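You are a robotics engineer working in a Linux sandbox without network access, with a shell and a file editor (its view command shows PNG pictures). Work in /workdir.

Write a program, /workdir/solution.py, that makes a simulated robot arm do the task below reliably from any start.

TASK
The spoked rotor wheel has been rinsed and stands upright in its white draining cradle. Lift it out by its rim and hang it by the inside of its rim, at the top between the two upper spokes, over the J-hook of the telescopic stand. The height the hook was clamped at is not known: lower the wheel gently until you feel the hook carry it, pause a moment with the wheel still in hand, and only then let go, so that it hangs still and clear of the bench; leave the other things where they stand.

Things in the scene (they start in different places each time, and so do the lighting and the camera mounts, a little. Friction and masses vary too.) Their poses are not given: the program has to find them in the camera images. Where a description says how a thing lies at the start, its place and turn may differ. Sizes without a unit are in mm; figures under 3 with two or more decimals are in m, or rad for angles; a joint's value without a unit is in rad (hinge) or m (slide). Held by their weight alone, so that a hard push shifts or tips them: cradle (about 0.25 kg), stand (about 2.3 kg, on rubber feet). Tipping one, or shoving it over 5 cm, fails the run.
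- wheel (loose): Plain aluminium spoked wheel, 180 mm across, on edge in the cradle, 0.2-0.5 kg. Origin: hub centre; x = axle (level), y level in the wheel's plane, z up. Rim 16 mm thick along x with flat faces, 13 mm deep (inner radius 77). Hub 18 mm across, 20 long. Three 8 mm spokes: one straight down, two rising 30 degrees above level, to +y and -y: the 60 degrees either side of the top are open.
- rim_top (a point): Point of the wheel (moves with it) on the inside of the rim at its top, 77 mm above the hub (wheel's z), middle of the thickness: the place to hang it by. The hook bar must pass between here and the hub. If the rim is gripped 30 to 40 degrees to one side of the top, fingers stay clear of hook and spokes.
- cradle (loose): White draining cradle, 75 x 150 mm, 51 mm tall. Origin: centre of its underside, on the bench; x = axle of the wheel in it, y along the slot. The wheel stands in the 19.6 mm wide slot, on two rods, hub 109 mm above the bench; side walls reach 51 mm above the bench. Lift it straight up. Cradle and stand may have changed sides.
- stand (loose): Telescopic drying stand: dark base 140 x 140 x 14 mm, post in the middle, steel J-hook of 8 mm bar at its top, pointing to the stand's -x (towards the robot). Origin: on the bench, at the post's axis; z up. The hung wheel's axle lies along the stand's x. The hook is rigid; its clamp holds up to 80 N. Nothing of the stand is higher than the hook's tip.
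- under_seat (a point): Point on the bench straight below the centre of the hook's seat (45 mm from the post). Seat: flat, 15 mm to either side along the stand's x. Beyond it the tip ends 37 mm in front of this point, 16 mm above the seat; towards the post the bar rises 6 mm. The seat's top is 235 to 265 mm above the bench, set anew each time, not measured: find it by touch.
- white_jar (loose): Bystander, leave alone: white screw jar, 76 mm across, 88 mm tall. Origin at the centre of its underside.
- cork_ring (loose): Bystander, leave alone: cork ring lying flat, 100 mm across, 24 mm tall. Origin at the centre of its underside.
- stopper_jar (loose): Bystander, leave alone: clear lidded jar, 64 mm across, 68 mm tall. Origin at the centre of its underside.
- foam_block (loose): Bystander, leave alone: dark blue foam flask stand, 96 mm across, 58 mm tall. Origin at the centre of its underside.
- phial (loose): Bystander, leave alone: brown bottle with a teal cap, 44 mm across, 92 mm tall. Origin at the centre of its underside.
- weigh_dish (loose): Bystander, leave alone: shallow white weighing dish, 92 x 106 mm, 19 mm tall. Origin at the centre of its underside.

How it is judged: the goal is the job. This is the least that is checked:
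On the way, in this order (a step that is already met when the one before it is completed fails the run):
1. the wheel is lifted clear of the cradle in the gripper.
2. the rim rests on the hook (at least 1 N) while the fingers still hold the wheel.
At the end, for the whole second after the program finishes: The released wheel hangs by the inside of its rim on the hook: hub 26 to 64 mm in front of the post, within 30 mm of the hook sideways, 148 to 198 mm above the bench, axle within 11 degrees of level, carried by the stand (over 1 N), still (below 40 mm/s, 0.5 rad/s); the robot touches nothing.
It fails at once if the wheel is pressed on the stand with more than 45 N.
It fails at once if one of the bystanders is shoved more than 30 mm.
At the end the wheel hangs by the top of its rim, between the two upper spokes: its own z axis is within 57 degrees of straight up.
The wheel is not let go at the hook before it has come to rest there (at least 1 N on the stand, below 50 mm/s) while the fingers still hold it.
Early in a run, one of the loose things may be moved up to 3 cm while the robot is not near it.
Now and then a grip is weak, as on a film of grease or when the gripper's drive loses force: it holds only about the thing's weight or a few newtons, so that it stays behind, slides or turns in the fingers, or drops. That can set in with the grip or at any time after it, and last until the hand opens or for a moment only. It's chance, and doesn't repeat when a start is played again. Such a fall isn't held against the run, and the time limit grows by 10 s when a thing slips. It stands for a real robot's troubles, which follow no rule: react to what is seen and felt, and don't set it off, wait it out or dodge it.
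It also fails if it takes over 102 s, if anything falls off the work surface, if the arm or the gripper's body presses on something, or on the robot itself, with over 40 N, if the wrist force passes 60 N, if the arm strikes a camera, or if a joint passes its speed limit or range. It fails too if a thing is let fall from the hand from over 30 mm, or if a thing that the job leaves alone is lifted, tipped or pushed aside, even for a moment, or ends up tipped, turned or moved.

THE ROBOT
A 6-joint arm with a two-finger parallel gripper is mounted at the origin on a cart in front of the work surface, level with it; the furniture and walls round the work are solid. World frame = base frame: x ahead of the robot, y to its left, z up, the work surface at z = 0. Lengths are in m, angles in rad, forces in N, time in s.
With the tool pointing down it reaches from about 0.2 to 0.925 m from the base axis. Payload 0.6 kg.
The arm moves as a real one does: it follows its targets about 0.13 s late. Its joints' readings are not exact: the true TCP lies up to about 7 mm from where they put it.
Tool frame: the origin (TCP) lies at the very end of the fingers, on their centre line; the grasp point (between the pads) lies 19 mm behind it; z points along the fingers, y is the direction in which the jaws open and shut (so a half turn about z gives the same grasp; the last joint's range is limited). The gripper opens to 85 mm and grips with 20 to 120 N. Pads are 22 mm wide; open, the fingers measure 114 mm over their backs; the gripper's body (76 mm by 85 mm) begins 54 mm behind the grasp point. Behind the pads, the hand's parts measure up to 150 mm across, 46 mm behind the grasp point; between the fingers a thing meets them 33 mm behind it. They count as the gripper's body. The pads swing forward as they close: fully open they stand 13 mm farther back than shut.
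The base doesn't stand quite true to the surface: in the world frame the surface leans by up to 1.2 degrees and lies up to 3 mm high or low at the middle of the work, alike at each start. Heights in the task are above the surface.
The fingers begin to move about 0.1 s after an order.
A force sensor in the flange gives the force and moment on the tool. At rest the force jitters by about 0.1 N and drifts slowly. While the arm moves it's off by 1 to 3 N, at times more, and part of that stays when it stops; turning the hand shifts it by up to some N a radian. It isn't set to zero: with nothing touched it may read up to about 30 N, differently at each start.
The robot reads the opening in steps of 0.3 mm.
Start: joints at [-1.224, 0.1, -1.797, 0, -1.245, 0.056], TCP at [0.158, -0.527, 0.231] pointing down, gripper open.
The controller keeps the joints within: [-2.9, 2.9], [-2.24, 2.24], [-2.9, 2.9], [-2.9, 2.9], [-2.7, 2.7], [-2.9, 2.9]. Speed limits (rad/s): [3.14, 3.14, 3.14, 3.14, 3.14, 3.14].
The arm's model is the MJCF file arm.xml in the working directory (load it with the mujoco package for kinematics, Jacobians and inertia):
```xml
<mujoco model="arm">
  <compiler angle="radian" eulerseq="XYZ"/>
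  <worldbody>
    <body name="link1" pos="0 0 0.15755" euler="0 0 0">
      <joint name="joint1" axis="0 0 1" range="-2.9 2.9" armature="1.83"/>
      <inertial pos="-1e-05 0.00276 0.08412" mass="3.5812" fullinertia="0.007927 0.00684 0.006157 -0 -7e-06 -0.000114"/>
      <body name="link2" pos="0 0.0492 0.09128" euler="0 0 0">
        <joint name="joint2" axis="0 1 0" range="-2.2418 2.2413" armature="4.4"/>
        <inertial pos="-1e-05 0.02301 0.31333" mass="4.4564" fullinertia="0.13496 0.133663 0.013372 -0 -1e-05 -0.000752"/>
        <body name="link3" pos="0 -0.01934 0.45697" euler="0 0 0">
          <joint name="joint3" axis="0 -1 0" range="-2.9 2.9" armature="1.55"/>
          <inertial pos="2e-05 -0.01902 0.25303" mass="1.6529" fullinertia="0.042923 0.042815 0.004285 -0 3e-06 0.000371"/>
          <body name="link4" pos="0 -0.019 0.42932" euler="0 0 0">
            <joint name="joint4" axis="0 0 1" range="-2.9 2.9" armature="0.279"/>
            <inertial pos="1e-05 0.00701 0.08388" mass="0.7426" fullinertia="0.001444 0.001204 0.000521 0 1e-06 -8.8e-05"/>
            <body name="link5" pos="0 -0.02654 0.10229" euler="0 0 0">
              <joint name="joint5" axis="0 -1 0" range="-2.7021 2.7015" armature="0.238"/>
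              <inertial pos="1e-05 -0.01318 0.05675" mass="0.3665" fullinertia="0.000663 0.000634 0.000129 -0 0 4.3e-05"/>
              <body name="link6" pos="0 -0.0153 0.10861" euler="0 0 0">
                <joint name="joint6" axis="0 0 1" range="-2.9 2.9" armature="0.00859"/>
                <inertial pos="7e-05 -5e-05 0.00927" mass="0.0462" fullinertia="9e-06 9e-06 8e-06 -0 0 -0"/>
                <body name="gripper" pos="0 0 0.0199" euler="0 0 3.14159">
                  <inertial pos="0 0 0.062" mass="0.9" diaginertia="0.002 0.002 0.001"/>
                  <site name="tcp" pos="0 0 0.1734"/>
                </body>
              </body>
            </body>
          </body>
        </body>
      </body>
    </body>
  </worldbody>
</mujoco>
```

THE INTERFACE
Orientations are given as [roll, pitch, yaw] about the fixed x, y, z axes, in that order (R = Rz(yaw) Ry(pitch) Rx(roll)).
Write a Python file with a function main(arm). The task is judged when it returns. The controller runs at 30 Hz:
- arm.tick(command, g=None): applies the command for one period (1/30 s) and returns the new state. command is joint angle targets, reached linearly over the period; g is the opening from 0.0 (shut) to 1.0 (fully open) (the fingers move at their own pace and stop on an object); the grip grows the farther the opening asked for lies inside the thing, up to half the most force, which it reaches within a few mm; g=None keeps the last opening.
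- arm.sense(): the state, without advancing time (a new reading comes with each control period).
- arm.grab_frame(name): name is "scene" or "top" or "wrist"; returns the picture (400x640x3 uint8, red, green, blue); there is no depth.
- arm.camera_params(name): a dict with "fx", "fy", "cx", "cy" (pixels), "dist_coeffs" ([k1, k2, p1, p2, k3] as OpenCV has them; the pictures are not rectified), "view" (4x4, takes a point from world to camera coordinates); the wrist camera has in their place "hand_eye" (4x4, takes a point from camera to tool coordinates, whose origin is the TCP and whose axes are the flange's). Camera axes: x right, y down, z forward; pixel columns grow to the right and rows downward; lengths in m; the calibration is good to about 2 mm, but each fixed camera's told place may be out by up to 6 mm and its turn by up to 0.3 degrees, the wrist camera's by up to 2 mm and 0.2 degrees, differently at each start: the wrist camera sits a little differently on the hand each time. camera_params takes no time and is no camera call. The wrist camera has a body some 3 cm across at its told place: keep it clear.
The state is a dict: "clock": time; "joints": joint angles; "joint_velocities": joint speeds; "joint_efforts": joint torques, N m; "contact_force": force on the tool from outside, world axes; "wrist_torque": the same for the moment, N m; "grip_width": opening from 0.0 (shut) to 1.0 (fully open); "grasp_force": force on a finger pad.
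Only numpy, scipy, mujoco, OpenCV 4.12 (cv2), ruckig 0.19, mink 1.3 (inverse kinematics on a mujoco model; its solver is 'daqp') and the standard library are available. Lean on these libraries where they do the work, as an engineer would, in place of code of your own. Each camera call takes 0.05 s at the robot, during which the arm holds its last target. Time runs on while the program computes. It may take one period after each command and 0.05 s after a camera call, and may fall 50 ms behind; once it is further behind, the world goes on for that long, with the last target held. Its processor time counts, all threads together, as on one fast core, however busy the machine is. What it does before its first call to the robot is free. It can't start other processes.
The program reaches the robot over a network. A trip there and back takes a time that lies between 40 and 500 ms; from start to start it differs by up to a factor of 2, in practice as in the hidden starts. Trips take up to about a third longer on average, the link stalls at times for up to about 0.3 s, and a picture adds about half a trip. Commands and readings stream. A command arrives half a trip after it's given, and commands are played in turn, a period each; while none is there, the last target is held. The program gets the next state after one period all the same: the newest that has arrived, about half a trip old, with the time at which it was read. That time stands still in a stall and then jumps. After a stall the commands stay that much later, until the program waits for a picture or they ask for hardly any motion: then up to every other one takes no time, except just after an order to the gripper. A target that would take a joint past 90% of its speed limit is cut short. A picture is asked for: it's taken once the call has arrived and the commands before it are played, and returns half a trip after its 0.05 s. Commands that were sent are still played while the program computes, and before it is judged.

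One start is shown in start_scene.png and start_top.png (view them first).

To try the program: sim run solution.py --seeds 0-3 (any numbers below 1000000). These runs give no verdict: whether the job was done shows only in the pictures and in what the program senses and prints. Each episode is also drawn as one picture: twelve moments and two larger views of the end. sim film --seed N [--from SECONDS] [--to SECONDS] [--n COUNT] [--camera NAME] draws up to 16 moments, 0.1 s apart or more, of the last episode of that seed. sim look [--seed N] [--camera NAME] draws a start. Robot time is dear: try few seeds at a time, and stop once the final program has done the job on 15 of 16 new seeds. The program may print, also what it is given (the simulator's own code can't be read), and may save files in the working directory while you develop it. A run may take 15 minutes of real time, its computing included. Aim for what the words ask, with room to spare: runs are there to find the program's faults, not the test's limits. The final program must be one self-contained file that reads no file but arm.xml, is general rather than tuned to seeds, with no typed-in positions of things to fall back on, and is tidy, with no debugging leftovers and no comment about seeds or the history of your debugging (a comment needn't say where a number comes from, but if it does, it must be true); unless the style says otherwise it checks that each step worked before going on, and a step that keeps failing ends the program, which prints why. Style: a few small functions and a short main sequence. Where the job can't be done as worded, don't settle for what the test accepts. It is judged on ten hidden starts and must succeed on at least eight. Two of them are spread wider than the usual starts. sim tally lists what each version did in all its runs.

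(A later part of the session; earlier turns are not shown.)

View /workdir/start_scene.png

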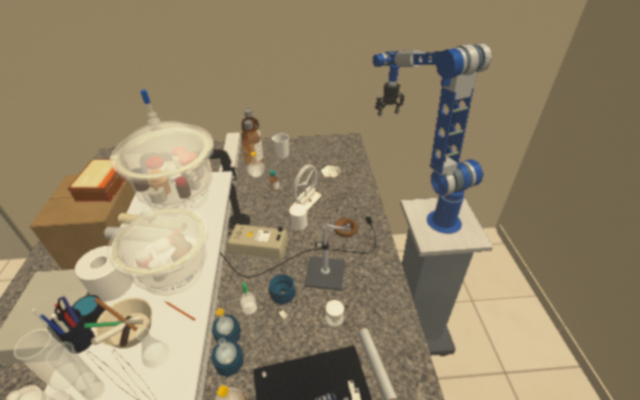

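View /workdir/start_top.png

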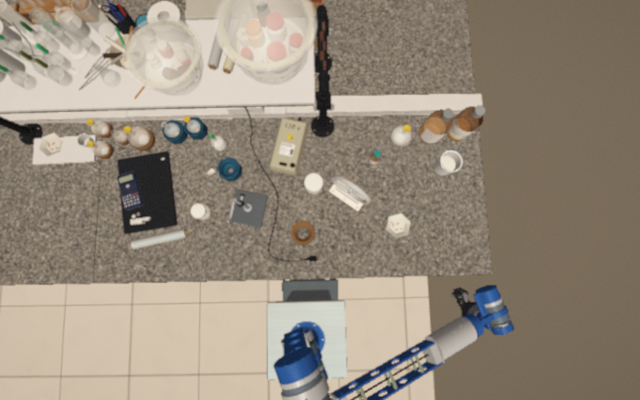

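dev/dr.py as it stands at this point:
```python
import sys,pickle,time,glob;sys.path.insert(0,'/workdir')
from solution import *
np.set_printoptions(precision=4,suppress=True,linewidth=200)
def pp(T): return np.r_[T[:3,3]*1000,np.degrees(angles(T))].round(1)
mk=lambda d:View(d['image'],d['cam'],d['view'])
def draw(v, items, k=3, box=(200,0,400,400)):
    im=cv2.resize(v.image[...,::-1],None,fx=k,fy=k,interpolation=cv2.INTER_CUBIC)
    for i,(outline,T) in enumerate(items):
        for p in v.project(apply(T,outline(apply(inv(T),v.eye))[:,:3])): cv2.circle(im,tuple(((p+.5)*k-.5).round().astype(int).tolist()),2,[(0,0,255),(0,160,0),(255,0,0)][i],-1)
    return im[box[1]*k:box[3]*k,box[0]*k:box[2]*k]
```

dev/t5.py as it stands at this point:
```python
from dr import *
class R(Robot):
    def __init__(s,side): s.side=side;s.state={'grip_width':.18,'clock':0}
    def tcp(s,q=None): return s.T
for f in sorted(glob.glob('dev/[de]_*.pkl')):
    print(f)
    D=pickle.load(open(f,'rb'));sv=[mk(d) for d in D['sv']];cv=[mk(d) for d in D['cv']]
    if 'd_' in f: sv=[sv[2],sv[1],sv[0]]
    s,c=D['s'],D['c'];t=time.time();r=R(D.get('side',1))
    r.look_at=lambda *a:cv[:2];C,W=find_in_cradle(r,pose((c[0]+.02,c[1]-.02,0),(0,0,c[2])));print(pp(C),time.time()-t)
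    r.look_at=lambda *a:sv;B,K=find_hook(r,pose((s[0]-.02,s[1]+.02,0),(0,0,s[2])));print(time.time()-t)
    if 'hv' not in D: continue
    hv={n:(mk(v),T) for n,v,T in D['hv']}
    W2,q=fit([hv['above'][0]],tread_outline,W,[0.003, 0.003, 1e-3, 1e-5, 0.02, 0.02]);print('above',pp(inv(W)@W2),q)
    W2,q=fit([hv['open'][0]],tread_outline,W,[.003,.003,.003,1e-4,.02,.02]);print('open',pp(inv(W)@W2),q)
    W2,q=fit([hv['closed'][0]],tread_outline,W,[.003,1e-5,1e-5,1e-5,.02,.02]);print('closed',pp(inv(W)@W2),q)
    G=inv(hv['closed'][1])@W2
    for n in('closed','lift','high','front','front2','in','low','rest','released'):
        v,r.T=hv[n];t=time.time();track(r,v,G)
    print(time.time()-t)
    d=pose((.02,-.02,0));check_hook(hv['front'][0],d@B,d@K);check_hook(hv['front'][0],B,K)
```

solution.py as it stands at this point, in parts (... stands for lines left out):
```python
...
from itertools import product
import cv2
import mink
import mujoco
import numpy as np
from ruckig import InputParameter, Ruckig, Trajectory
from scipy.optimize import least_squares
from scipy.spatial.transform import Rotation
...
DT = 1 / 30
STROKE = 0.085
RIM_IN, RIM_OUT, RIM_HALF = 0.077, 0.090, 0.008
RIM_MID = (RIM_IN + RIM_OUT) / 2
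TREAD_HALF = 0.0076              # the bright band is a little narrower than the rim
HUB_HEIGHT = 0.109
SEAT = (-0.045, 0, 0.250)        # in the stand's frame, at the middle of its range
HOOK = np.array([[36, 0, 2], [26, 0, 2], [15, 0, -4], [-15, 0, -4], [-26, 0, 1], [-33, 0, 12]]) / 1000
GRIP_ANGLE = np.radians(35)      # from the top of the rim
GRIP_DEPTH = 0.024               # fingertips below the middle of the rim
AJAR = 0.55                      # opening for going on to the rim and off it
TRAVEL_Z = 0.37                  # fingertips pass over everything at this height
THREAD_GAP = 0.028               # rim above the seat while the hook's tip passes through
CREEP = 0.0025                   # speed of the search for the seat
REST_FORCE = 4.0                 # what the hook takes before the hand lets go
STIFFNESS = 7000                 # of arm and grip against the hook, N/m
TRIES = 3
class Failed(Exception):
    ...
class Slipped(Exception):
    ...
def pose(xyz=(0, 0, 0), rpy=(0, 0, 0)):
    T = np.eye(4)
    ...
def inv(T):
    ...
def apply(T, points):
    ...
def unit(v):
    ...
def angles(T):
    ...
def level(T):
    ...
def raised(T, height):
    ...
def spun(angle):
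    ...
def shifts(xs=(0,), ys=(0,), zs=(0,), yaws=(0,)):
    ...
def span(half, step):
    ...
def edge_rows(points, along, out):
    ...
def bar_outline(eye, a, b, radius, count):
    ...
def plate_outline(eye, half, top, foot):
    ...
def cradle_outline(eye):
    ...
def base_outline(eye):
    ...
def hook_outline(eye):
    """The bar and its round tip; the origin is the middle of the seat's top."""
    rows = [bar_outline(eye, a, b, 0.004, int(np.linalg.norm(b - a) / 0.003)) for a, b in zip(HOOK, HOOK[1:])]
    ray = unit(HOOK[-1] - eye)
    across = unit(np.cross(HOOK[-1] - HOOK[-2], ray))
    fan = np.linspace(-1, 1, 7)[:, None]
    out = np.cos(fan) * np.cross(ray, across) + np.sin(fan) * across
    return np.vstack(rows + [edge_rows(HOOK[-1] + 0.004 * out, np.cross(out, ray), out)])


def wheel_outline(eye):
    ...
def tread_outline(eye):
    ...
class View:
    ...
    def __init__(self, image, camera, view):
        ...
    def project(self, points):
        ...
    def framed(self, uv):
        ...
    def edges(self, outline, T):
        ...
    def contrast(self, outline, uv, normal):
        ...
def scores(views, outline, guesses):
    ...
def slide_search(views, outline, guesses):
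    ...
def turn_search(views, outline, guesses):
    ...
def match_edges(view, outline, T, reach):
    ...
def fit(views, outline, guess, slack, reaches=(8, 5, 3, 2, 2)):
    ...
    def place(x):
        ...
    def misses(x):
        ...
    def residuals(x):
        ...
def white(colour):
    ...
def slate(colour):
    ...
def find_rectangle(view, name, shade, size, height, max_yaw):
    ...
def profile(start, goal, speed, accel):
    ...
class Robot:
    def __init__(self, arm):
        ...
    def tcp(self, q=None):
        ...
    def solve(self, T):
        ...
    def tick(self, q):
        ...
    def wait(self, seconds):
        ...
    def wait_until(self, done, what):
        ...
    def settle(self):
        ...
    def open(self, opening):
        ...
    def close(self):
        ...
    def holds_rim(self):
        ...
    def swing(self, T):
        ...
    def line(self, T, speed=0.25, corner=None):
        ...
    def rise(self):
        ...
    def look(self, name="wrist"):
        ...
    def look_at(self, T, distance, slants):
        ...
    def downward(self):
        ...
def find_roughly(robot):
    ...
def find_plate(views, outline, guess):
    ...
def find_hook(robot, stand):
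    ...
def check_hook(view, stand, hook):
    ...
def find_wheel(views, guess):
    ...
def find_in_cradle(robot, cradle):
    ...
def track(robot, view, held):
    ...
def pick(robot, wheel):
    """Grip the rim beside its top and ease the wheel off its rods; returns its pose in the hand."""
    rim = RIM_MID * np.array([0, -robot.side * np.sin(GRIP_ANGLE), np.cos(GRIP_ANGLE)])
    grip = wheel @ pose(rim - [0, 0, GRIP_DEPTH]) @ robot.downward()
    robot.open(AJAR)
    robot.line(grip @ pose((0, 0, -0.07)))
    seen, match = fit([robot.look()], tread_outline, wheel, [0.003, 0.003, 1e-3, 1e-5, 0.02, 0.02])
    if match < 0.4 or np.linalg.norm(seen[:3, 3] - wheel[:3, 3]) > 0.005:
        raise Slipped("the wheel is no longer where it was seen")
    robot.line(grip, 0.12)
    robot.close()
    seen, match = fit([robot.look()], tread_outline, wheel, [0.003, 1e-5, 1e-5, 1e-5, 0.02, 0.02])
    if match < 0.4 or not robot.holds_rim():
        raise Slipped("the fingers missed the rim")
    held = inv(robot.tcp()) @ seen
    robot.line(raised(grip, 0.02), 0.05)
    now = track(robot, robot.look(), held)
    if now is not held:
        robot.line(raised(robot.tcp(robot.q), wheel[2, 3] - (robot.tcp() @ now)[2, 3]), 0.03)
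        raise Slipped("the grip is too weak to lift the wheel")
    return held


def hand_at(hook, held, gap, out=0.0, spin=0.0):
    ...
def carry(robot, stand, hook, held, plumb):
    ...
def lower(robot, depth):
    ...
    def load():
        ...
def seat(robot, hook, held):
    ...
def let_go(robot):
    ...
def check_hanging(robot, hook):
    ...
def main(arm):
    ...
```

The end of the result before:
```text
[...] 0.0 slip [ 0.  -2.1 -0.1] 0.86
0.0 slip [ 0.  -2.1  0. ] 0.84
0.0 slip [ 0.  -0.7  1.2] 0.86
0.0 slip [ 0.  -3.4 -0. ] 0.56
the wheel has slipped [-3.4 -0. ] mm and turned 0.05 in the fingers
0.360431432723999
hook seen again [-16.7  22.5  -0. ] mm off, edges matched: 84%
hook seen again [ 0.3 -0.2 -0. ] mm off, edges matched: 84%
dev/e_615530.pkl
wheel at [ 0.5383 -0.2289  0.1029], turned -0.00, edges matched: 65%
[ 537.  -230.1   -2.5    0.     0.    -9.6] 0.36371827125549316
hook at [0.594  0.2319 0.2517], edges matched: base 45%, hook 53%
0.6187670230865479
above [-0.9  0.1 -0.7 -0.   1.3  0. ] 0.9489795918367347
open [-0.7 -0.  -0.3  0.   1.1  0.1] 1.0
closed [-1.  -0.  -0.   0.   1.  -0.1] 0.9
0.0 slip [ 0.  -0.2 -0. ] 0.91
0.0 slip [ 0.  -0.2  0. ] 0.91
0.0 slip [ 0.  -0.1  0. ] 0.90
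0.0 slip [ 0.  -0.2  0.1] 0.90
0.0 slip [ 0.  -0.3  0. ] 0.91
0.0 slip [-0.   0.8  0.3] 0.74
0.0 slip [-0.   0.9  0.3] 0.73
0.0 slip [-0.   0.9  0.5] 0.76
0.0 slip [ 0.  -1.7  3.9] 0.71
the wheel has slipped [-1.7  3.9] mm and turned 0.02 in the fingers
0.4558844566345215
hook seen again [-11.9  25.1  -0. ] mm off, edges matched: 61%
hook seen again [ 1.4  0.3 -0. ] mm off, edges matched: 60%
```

```bash
cd /workdir; cat > dev/t6.py <<'E'
from dr import *
import solution
# rectify side views onto the hook's vertical plane
class R(Robot):
    def __init__(s): pass
acc=[]
for f in sorted(glob.glob('dev/[de]_*.pkl')):
    D=pickle.load(open(f,'rb'));sv=[mk(d) for d in D['sv']]
    use=[sv[2],sv[1],sv[0],sv[3]][::-1] if 'd_' in f else sv
    if 'd_' in f: use=[sv[2],sv[3],sv[0]]
    s=D['s'];r=R();r.look_at=lambda *a:use;B,K=find_hook(r,pose((s[0],s[1],0),(0,0,s[2])))
    row=[]
    for v in use[:2]:
        x,z=np.meshgrid(np.arange(-50,60,.125),np.arange(28,-25,-.125))
        uv=v.project(apply(K,np.dstack([x,0*x,z])/1000)).astype('f4')
        im=cv2.remap(v.image[...,::-1],uv,None,cv2.INTER_CUBIC)
        for p in HOOK*1000: cv2.circle(im,(int((p[0]+50)*8),int((28-p[2])*8)),3,(0,0,255),-1)
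        row.append(im)
    acc.append(np.hstack(row))
cv2.imwrite('m.png',np.vstack(acc[:4]))
E
python dev/t6.py
```

View /workdir/m.png

```text
hook at [ 0.4825 -0.2211  0.2367], edges matched: base 52%, hook 47%
hook at [0.5151 0.2657 0.2388], edges matched: base 48%, hook 42%
hook at [0.542  0.3396 0.2475], edges matched: base 67%, hook 51%
hook at [ 0.5097 -0.164   0.2373], edges matched: base 50%, hook 54%
hook at [0.5646 0.2582 0.2462], edges matched: base 47%, hook 54%
hook at [0.594  0.2319 0.2517], edges matched: base 45%, hook 53%
```

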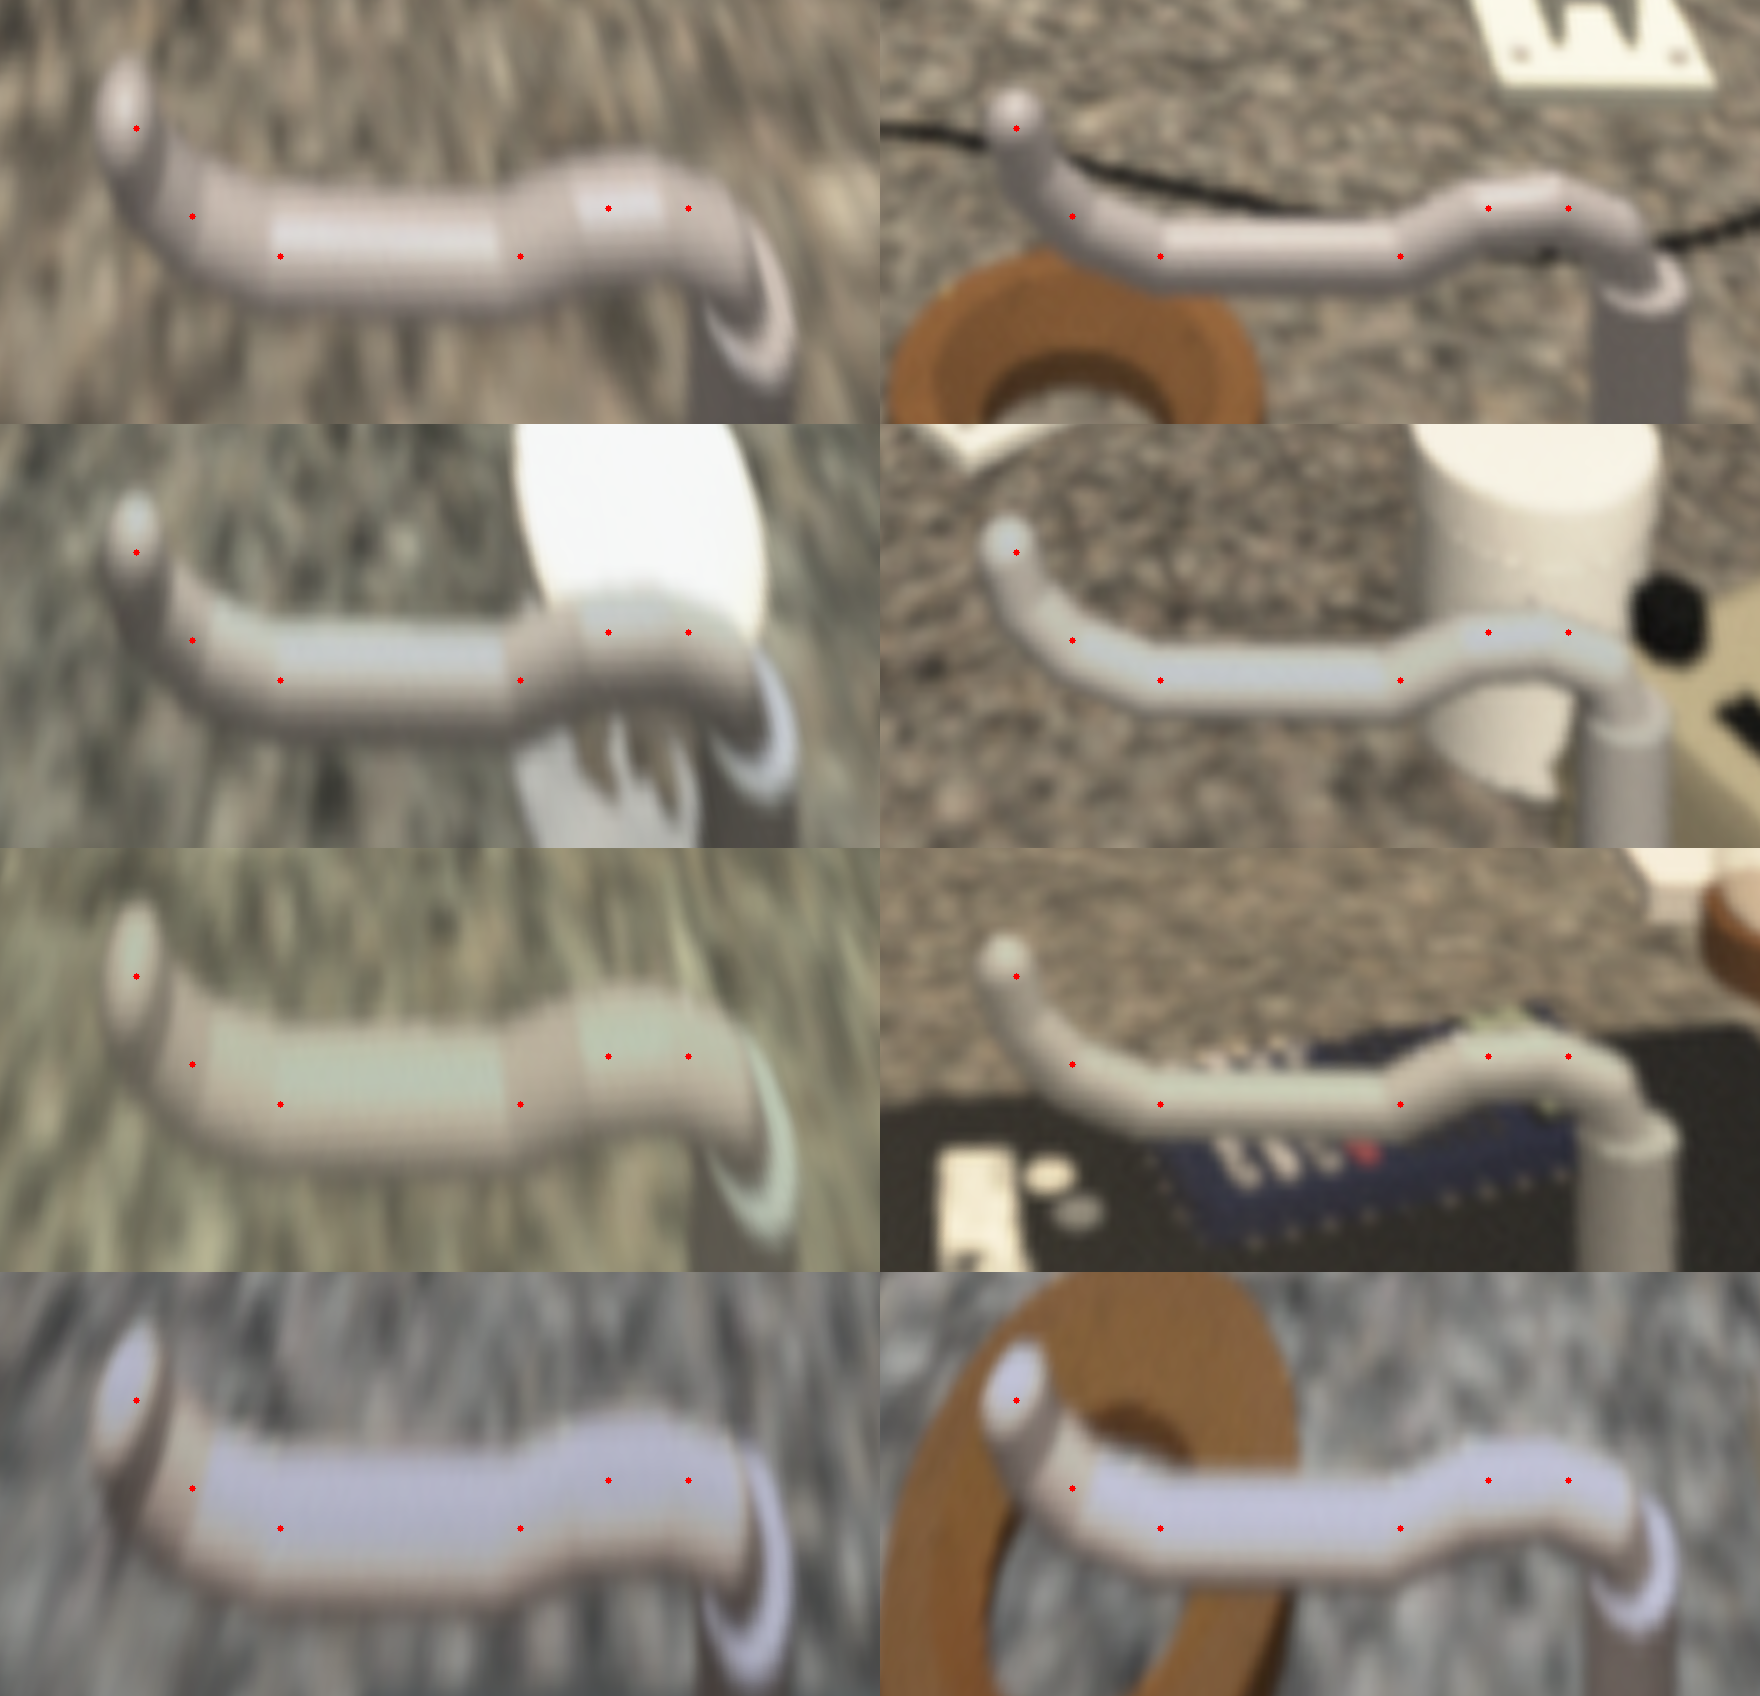

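```bash
cd /workdir; python - <<'E'
s=open('solution.py').read()
s=s.replace("[[36, 0, 2], [26, 0, 2], [15, 0, -4], [-15, 0, -4], [-26, 0, 1], [-33, 0, 12]]","[[41, 0, -2], [34, 0, 2], [24, 0, 1], [15, 0, -4], [-15, 0, -4], [-24, 0, -1], [-30, 0, 5], [-33, 0, 13]]")
s=s.replace("bar_outline(eye, a, b, 0.004, int(np.linalg.norm(b - a) / 0.003))","bar_outline(eye, a, b, 0.0037, 1 + int(np.linalg.norm(b - a) / 0.003))").replace("HOOK[-1] + 0.004 * out","HOOK[-1] + 0.0035 * out")
s=s.replace("[0.003, 1e-5, 1e-5, 1e-5, 0.02, 0.02]","[0.003, 0.001, 0.001, 1e-5, 0.02, 0.02]")
open('solution.py','w').write(s)
E
sed -i 's/\[.003,1e-5,1e-5,1e-5,.02,.02\]/[.003,1e-3,1e-3,1e-5,.02,.02]/' dev/t5.py; python dev/t5.py | grep -v wheel
cat > dev/rec.py <<'E'

# ---- dev recorder
import pickle, os, time
_main = main
class Rec:
    def __init__(s, arm): s.a=arm; s.log=[]; s.pics=[]; s.g=None
    def tick(s, q, g=None):
        st=s.a.tick(q,g); s.log.append((np.array(q),g,st)); return st
    def sense(s): return s.a.sense()
    def camera_params(s,n): return s.a.camera_params(n)
    def grab_frame(s,n): return s.a.grab_frame(n)
_look=Robot.look
def look(self,name='wrist'):
    v=_look(self,name); self.arm.pics.append((self.state['clock'],dict(image=v.image,cam=v.camera,view=v.view),self.tcp(),self.side)); return v
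Robot.look=look
def main(arm):
    r=Rec(arm)
    try: _main(r)
    finally:
        f='/workdir/dev/r_%d.pkl'%(time.time()*1000%1e8); print(f); pickle.dump((r.log,r.pics),open(f,'wb'))
E
cat solution.py dev/rec.py > dev/run.py; sim run dev/run.py --seeds 7-12
```

```text
dev/d_500600.pkl
[598.5 265.  -11.5   0.    0.    3.6] 0.8104186058044434
hook at [ 0.4819 -0.2214  0.2367], edges matched: base 42%, hook 46%
1.1537361145019531
dev/d_545550.pkl
[ 541.3 -246.5   -2.8    0.     0.   -26.1] 0.45383238792419434
hook at [0.5145 0.2668 0.2415], edges matched: base 48%, hook 38%
0.8193988800048828
dev/d_570500.pkl
[ 506.8 -123.7   -1.1    0.     0.    22.3] 0.48096346855163574
hook at [0.5419 0.3386 0.2468], edges matched: base 62%, hook 56%
0.8207414150238037
dev/e_575580.pkl
[576.9 261.4 -11.9   0.    0.   22.9] 1.0336933135986328
hook at [ 0.5099 -0.1642  0.2383], edges matched: base 50%, hook 70%
1.808579444885254
above [-0.1 -0.2 -0.9  0.   1.6 -0.2] 0.9795918367346939
open [-0.3 -0.1  0.6  0.   1.6 -0. ] 1.0
closed [-0.5  0.2  0.4 -0.   0.7 -0.2] 0.9142857142857143
0.0 slip [ 0. -0.  0.] 0.91
0.0 slip [-0.   0.1 -0.1] 0.91
0.0 slip [-0.   0.1 -0.1] 0.90
0.0 slip [-0.   0.4 -0.1] 0.90
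0.0 slip [-0.   0.2 -0.2] 0.90
0.0 slip [-0.   0.1 -0.1] 0.90
0.0 slip [-0.   0.1 -0.1] 0.90
0.0 slip [-0.  -0.6  0.2] 0.94
0.0 slip [ 0.  -4.1  6.7] 0.64
0.48192572593688965
hook seen again [-19.3  20.1  -0. ] mm off, edges matched: 72%
hook seen again [-2.7  0.1 -0. ] mm off, edges matched: 86%
dev/e_585425.pkl
[ 425.4 -284.5   -0.2    0.     0.   -33.6] 0.7712152004241943
hook at [0.5645 0.2583 0.2473], edges matched: base 44%, hook 66%
1.3366236686706543
above [ 1.2  0.2  1.1 -0.  -0.2  0. ] 0.8571428571428571
open [ 1.3 -0.5  1.9  0.   0.   0.1] 0.9714285714285714
closed [-0.2 -0.6  1.3 -0.   0.   0.1] 0.9428571428571428
0.0 slip [ 0. -0.  0.] 0.94
0.0 slip [ 0.  -0.8 -0.5] 0.91
0.0 slip [ 0.  -0.5 -0.6] 0.93
0.0 slip [ 0.  -0.8 -0.4] 0.93
0.0 slip [ 0.  -0.7 -0.3] 0.93
0.0 slip [ 0.  -0.8 -0.4] 0.93
0.0 slip [ 0.  -0.8 -0.4] 0.91
0.0 slip [0.  0.6 0.7] 0.94
0.0 slip [ 0.  -1.8 -0.1] 0.67
0.7489092350006104
hook seen again [-17.5  22.6  -0. ] mm off, edges matched: 90%
hook seen again [-0.6 -0.1 -0. ] mm off, edges matched: 92%
dev/e_615530.pkl
[ 537.  -230.1   -2.5    0.     0.    -9.6] 0.5287096500396729
hook at [0.5939 0.2318 0.2529], edges matched: base 45%, hook 56%
0.9012808799743652
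above [-0.9  0.1 -0.7 -0.   1.3  0. ] 0.9489795918367347
open [-0.7 -0.  -0.3  0.   1.1  0.1] 1.0
closed [-0.6 -0.1 -0.2 -0.   0.8 -0.1] 0.9142857142857143
0.0 slip [-0. -0.  0.] 0.91
0.0 slip [0. 0. 0.] 0.91
0.0 slip [0.  0.1 0.1] 0.90
0.0 slip [0.  0.1 0.2] 0.90
0.0 slip [ 0.  -0.   0.1] 0.91
0.0 slip [-0.   3.5  1.3] 0.62
0.0 slip [ 0.  -0.1  0.1] 0.73
0.0 slip [-0.   0.9  0.5] 0.73
0.0 slip [ 0.  -1.8  3.9] 0.69
0.48773837089538574
hook seen again [-13.8  24.8  -0. ] mm off, edges matched: 70%
hook seen again [ 0.1  0.  -0. ] mm off, edges matched: 70%
seed 7: ran (48.31 s, 3.13 s of it while the program computed)
  peaks (forces smoothed over 0.04 s; joint_speed as a share of its limit): {'wrist_N': 5.85, 'joint_speed': 0.41}
  printed:
    hook at [ 0.4277 -0.2049  0.2504], edges matched: base 36%, hook 76%
    wheel at [0.5431 0.2362 0.0968], turned 0.01, edges matched: 61%
    19.3 slip [-0.   0.5 -0.1] 0.84
    24.3 slip [-0.   0.7 -0.1] 0.89
    hook seen again [-2.6 -0.3 -0. ] mm off, edges matched: 77%
    27.1 slip [-0.   0.7 -0.1] 0.90
    29.0 slip [-0.   0.9 -0. ] 0.90
    the hook carries the wheel: 3.5 N 0.009166666666666667
    38.0 slip [-0.   0.4  0.2] 0.91
    off 0.00015481093604588492
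    wheel at [ 0.4289 -0.2041  0.1642], turned -0.04, edges matched: 88%
       hub [ 1.3  1.1 -9.2]
    wheel at [ 0.4286 -0.2038  0.1647], turned -0.04, edges matched: 92%
       hub [ 1.   1.4 -8.8]
    wheel at [ 0.4286 -0.2039  0.1645], turned -0.04, edges matched: 91%
       hub [ 1.   1.3 -9. ]
    wheel at [ 0.4286 -0.2039  0.1645], turned -0.04, edges matched: 89%
       hub [ 1.   1.3 -8.9]
    wheel at [ 0.4287 -0.2039  0.1645], turned -0.04, edges matched: 90%
       hub [ 1.   1.3 -9. ]
    wheel at [ 0.4287 -0.2039  0.1644], turned -0.04, edges matched: 89%
       hub [ 1.1  1.3 -9.1]
    /workdir/dev/r_23839753.pkl
seed 8: ran (46.84 s, 3.03 s of it while the program computed)
  peaks (forces smoothed over 0.04 s; joint_speed as a share of its limit): {'wrist_N': 5.76, 'joint_speed': 0.41}
  printed:
    hook at [ 0.5275 -0.1581  0.2507], edges matched: base 42%, hook 62%
    wheel at [0.5852 0.3215 0.0946], turned -0.06, edges matched: 62%
    20.1 slip [ 0.   0.1 -2.8] 0.89
    24.5 slip [ 0.   0.2 -2.8] 0.89
    hook seen again [-1.2 -0.3 -0. ] mm off, edges matched: 85%
    27.4 slip [ 0.  -0.3 -2.8] 0.70
    29.2 slip [ 0.  -0.2 -2.8] 0.70
    the hook carries the wheel: 4.1 N 0.0055
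    36.7 slip [ 0.   0.  -2.6] 0.70
    off 6.362115300657945e-05
    wheel at [ 0.5282 -0.16    0.1646], turned 0.01, edges matched: 93%
       hub [ 0.8 -0.5 -9.1]
    wheel at [ 0.5282 -0.1606  0.1651], turned 0.00, edges matched: 92%
       hub [ 1.  -1.2 -8.6]
    wheel at [ 0.5283 -0.1607  0.1648], turned 0.00, edges matched: 93%
       hub [ 1.  -1.3 -8.9]
    wheel at [ 0.5283 -0.1608  0.1648], turned -0.00, edges matched: 93%
       hub [ 1.  -1.3 -8.9]
    wheel at [ 0.5283 -0.1606  0.1647], turned 0.00, edges matched: 94%
       hub [ 1.1 -1.2 -9. ]
    wheel at [ 0.5283 -0.1606  0.1646], turned 0.00, edges matched: 94%
       hub [ 1.1 -1.2 -9.1]
    /workdir/dev/r_23840566.pkl
seed 9: ran (48.43 s, 3.11 s of it while the program computed)
  peaks (forces smoothed over 0.04 s; joint_speed as a share of its limit): {'wrist_N': 6.04, 'joint_speed': 0.41}
  printed:
    hook at [ 0.5931 -0.2104  0.2398], edges matched: base 42%, hook 72%
    wheel at [0.533  0.2553 0.0962], turned -0.05, edges matched: 62%
    20.5 slip [-0.  -0.6 -0.5] 0.91
    24.8 slip [-0.  -0.5 -0.4] 0.86
    hook seen again [-0.2 -0.5 -0. ] mm off, edges matched: 89%
    27.7 slip [-0.  -0.6 -0.5] 0.91
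    29.6 slip [-0.  -0.6 -0.5] 0.91
    the hook carries the wheel: 5.4 N 0.006333333333333333
    37.5 slip [-0.  -0.4 -0.4] 0.91
    off 8.743846281716872e-05
    wheel at [ 0.5942 -0.2107  0.1544], turned 0.03, edges matched: 87%
       hub [ 1.1 -0.2 -8.3]
    wheel at [ 0.5945 -0.2113  0.1549], turned 0.02, edges matched: 85%
       hub [ 1.3 -0.8 -7.8]
    wheel at [ 0.5945 -0.2116  0.155 ], turned 0.02, edges matched: 84%
       hub [ 1.2 -1.1 -7.8]
    wheel at [ 0.5945 -0.2117  0.155 ], turned 0.01, edges matched: 85%
       hub [ 1.2 -1.2 -7.8]
    wheel at [ 0.5945 -0.2117  0.155 ], turned 0.02, edges matched: 84%
       hub [ 1.3 -1.2 -7.8]
    wheel at [ 0.5944 -0.2117  0.1552], turned 0.02, edges matched: 84%
       hub [ 1.2 -1.2 -7.5]
    /workdir/dev/r_23835762.pkl
seed 10: ran (47.54 s, 3.29 s of it while the program computed)
  peaks (forces smoothed over 0.04 s; joint_speed as a share of its limit): {'wrist_N': 6.08, 'joint_speed': 0.41}
  printed:
    hook at [0.5028 0.2684 0.2383], edges matched: base 48%, hook 56%
    wheel at [ 0.6547 -0.2821  0.1026], turned 0.00, edges matched: 59%
    18.9 slip [-0.  -0.3 -0.2] 0.91
    23.9 slip [-0.  -0.2 -0.1] 0.91
    hook seen again [-1.6  0.3 -0. ] mm off, edges matched: 69%
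    26.8 slip [-0.  -0.1 -0.1] 0.91
    28.6 slip [-0.  -0.3 -0.1] 0.91
    the hook carries the wheel: 4.3 N 0.009
    37.4 slip [-0.  -0.3 -0.1] 0.91
    off -1.223984198467365e-06
    wheel at [0.5035 0.2647 0.1498], turned -0.04, edges matched: 88%
       hub [  0.5  -2.4 -11.6]
    wheel at [0.5034 0.2646 0.1506], turned -0.05, edges matched: 88%
       hub [  0.3  -2.5 -10.8]
    wheel at [0.5035 0.2646 0.1504], turned -0.05, edges matched: 89%
       hub [  0.4  -2.4 -11. ]
    wheel at [0.5034 0.2649 0.1505], turned -0.05, edges matched: 88%
       hub [  0.4  -2.2 -10.9]
    wheel at [0.5034 0.2649 0.1505], turned -0.05, edges matched: 87%
       hub [  0.4  -2.2 -10.9]
    wheel at [0.5033 0.2649 0.1508], turned -0.05, edges matched: 87%
       hub [  0.3  -2.2 -10.6]
    /workdir/dev/r_23836156.pkl
seed 11: ran (53.58 s, 3.43 s of it while the program computed)
  peaks (forces smoothed over 0.04 s; joint_speed as a share of its limit): {'wrist_N': 6.81, 'joint_speed': 0.41}
  printed:
    hook at [ 0.5073 -0.0909  0.2482], edges matched: base 28%, hook 52%
    wheel at [0.5237 0.3334 0.0935], turned -0.02, edges matched: 43%
    21.6 slip [ 0.  -0.   0.1] 0.93
    26.5 slip [ 0.  -0.   0.1] 0.91
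    hook seen again [-2.1 -0.2 -0. ] mm off, edges matched: 61%
    29.8 slip [ 0.  -0.1  0.1] 0.93
    31.8 slip [ 0.  -0.1  0.1] 0.93
    the hook carries the wheel: 3.3 N 0.010166666666666666
    42.2 slip [ 0.  -0.3  0.4] 0.93
    off 0.000209385588712363
    wheel at [ 0.5079 -0.0906  0.1613], turned -0.01, edges matched: 71%
       hub [ 0.6  1.2 -9.9]
    wheel at [ 0.508  -0.0907  0.1615], turned -0.01, edges matched: 69%
       hub [ 0.7  1.2 -9.7]
    wheel at [ 0.5078 -0.09    0.1614], turned -0.00, edges matched: 70%
       hub [ 0.6  1.8 -9.8]
    wheel at [ 0.5078 -0.09    0.1613], turned 0.00, edges matched: 70%
       hub [ 0.6  1.9 -9.9]
    wheel at [ 0.5079 -0.0899  0.1611], turned -0.00, edges matched: 70%
       hub [  0.7   1.9 -10. ]
    wheel at [ 0.5078 -0.09    0.1612], turned -0.00, edges matched: 70%
       hub [ 0.7  1.9 -9.9]
    /workdir/dev/r_23983158.pkl
seed 12: ran (47.42 s, 3.78 s of it while the program computed)
  peaks (forces smoothed over 0.04 s; joint_speed as a share of its limit): {'wrist_N': 5.81, 'joint_speed': 0.42}
  printed:
    hook at [0.4093 0.3424 0.2504], edges matched: base 47%, hook 69%
    wheel at [ 0.4357 -0.1572  0.1049], turned 0.00, edges matched: 65%
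    19.4 slip [-0.  -0.5 -0.5] 0.89
    23.9 slip [-0.  -0.4 -0.5] 0.77
    hook seen again [-0.3 -0.2  0. ] mm off, edges matched: 87%
    26.8 slip [ 0.  -0.5 -0.4] 0.89
    28.8 slip [-0.  -0.6 -0.5] 0.89
    the hook carries the wheel: 3.3 N 0.0072499999999999995
    37.0 slip [-0.  -0.5 -0.5] 0.89
    off -2.9156173960181997e-05
    wheel at [0.4095 0.339  0.1638], turned -0.04, edges matched: 91%
       hub [-0.6 -2.6 -9.6]
    wheel at [0.4096 0.3393 0.1643], turned -0.04, edges matched: 92%
       hub [-0.5 -2.3 -9.1]
    wheel at [0.4095 0.3394 0.164 ], turned -0.04, edges matched: 92%
       hub [-0.5 -2.2 -9.4]
    wheel at [0.4096 0.3393 0.164 ], turned -0.04, edges matched: 92%
       hub [-0.5 -2.3 -9.5]
    wheel at [0.4096 0.3394 0.164 ], turned -0.04, edges matched: 92%
       hub [-0.5 -2.2 -9.5]
    wheel at [0.4095 0.3393 0.164 ], turned -0.04, edges matched: 93%
       hub [-0.5 -2.2 -9.4]
    /workdir/dev/r_23961899.pkl
seed 7 drawn, picture: /workdir/pics/film_13_7.png
seed 8 drawn, picture: /workdir/pics/film_13_8.png
seed 9 drawn, picture: /workdir/pics/film_13_9.png
seed 10 drawn, picture: /workdir/pics/film_13_10.png
seed 11 drawn, picture: /workdir/pics/film_13_11.png
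seed 12 drawn, picture: /workdir/pics/film_13_12.png
6 run
```

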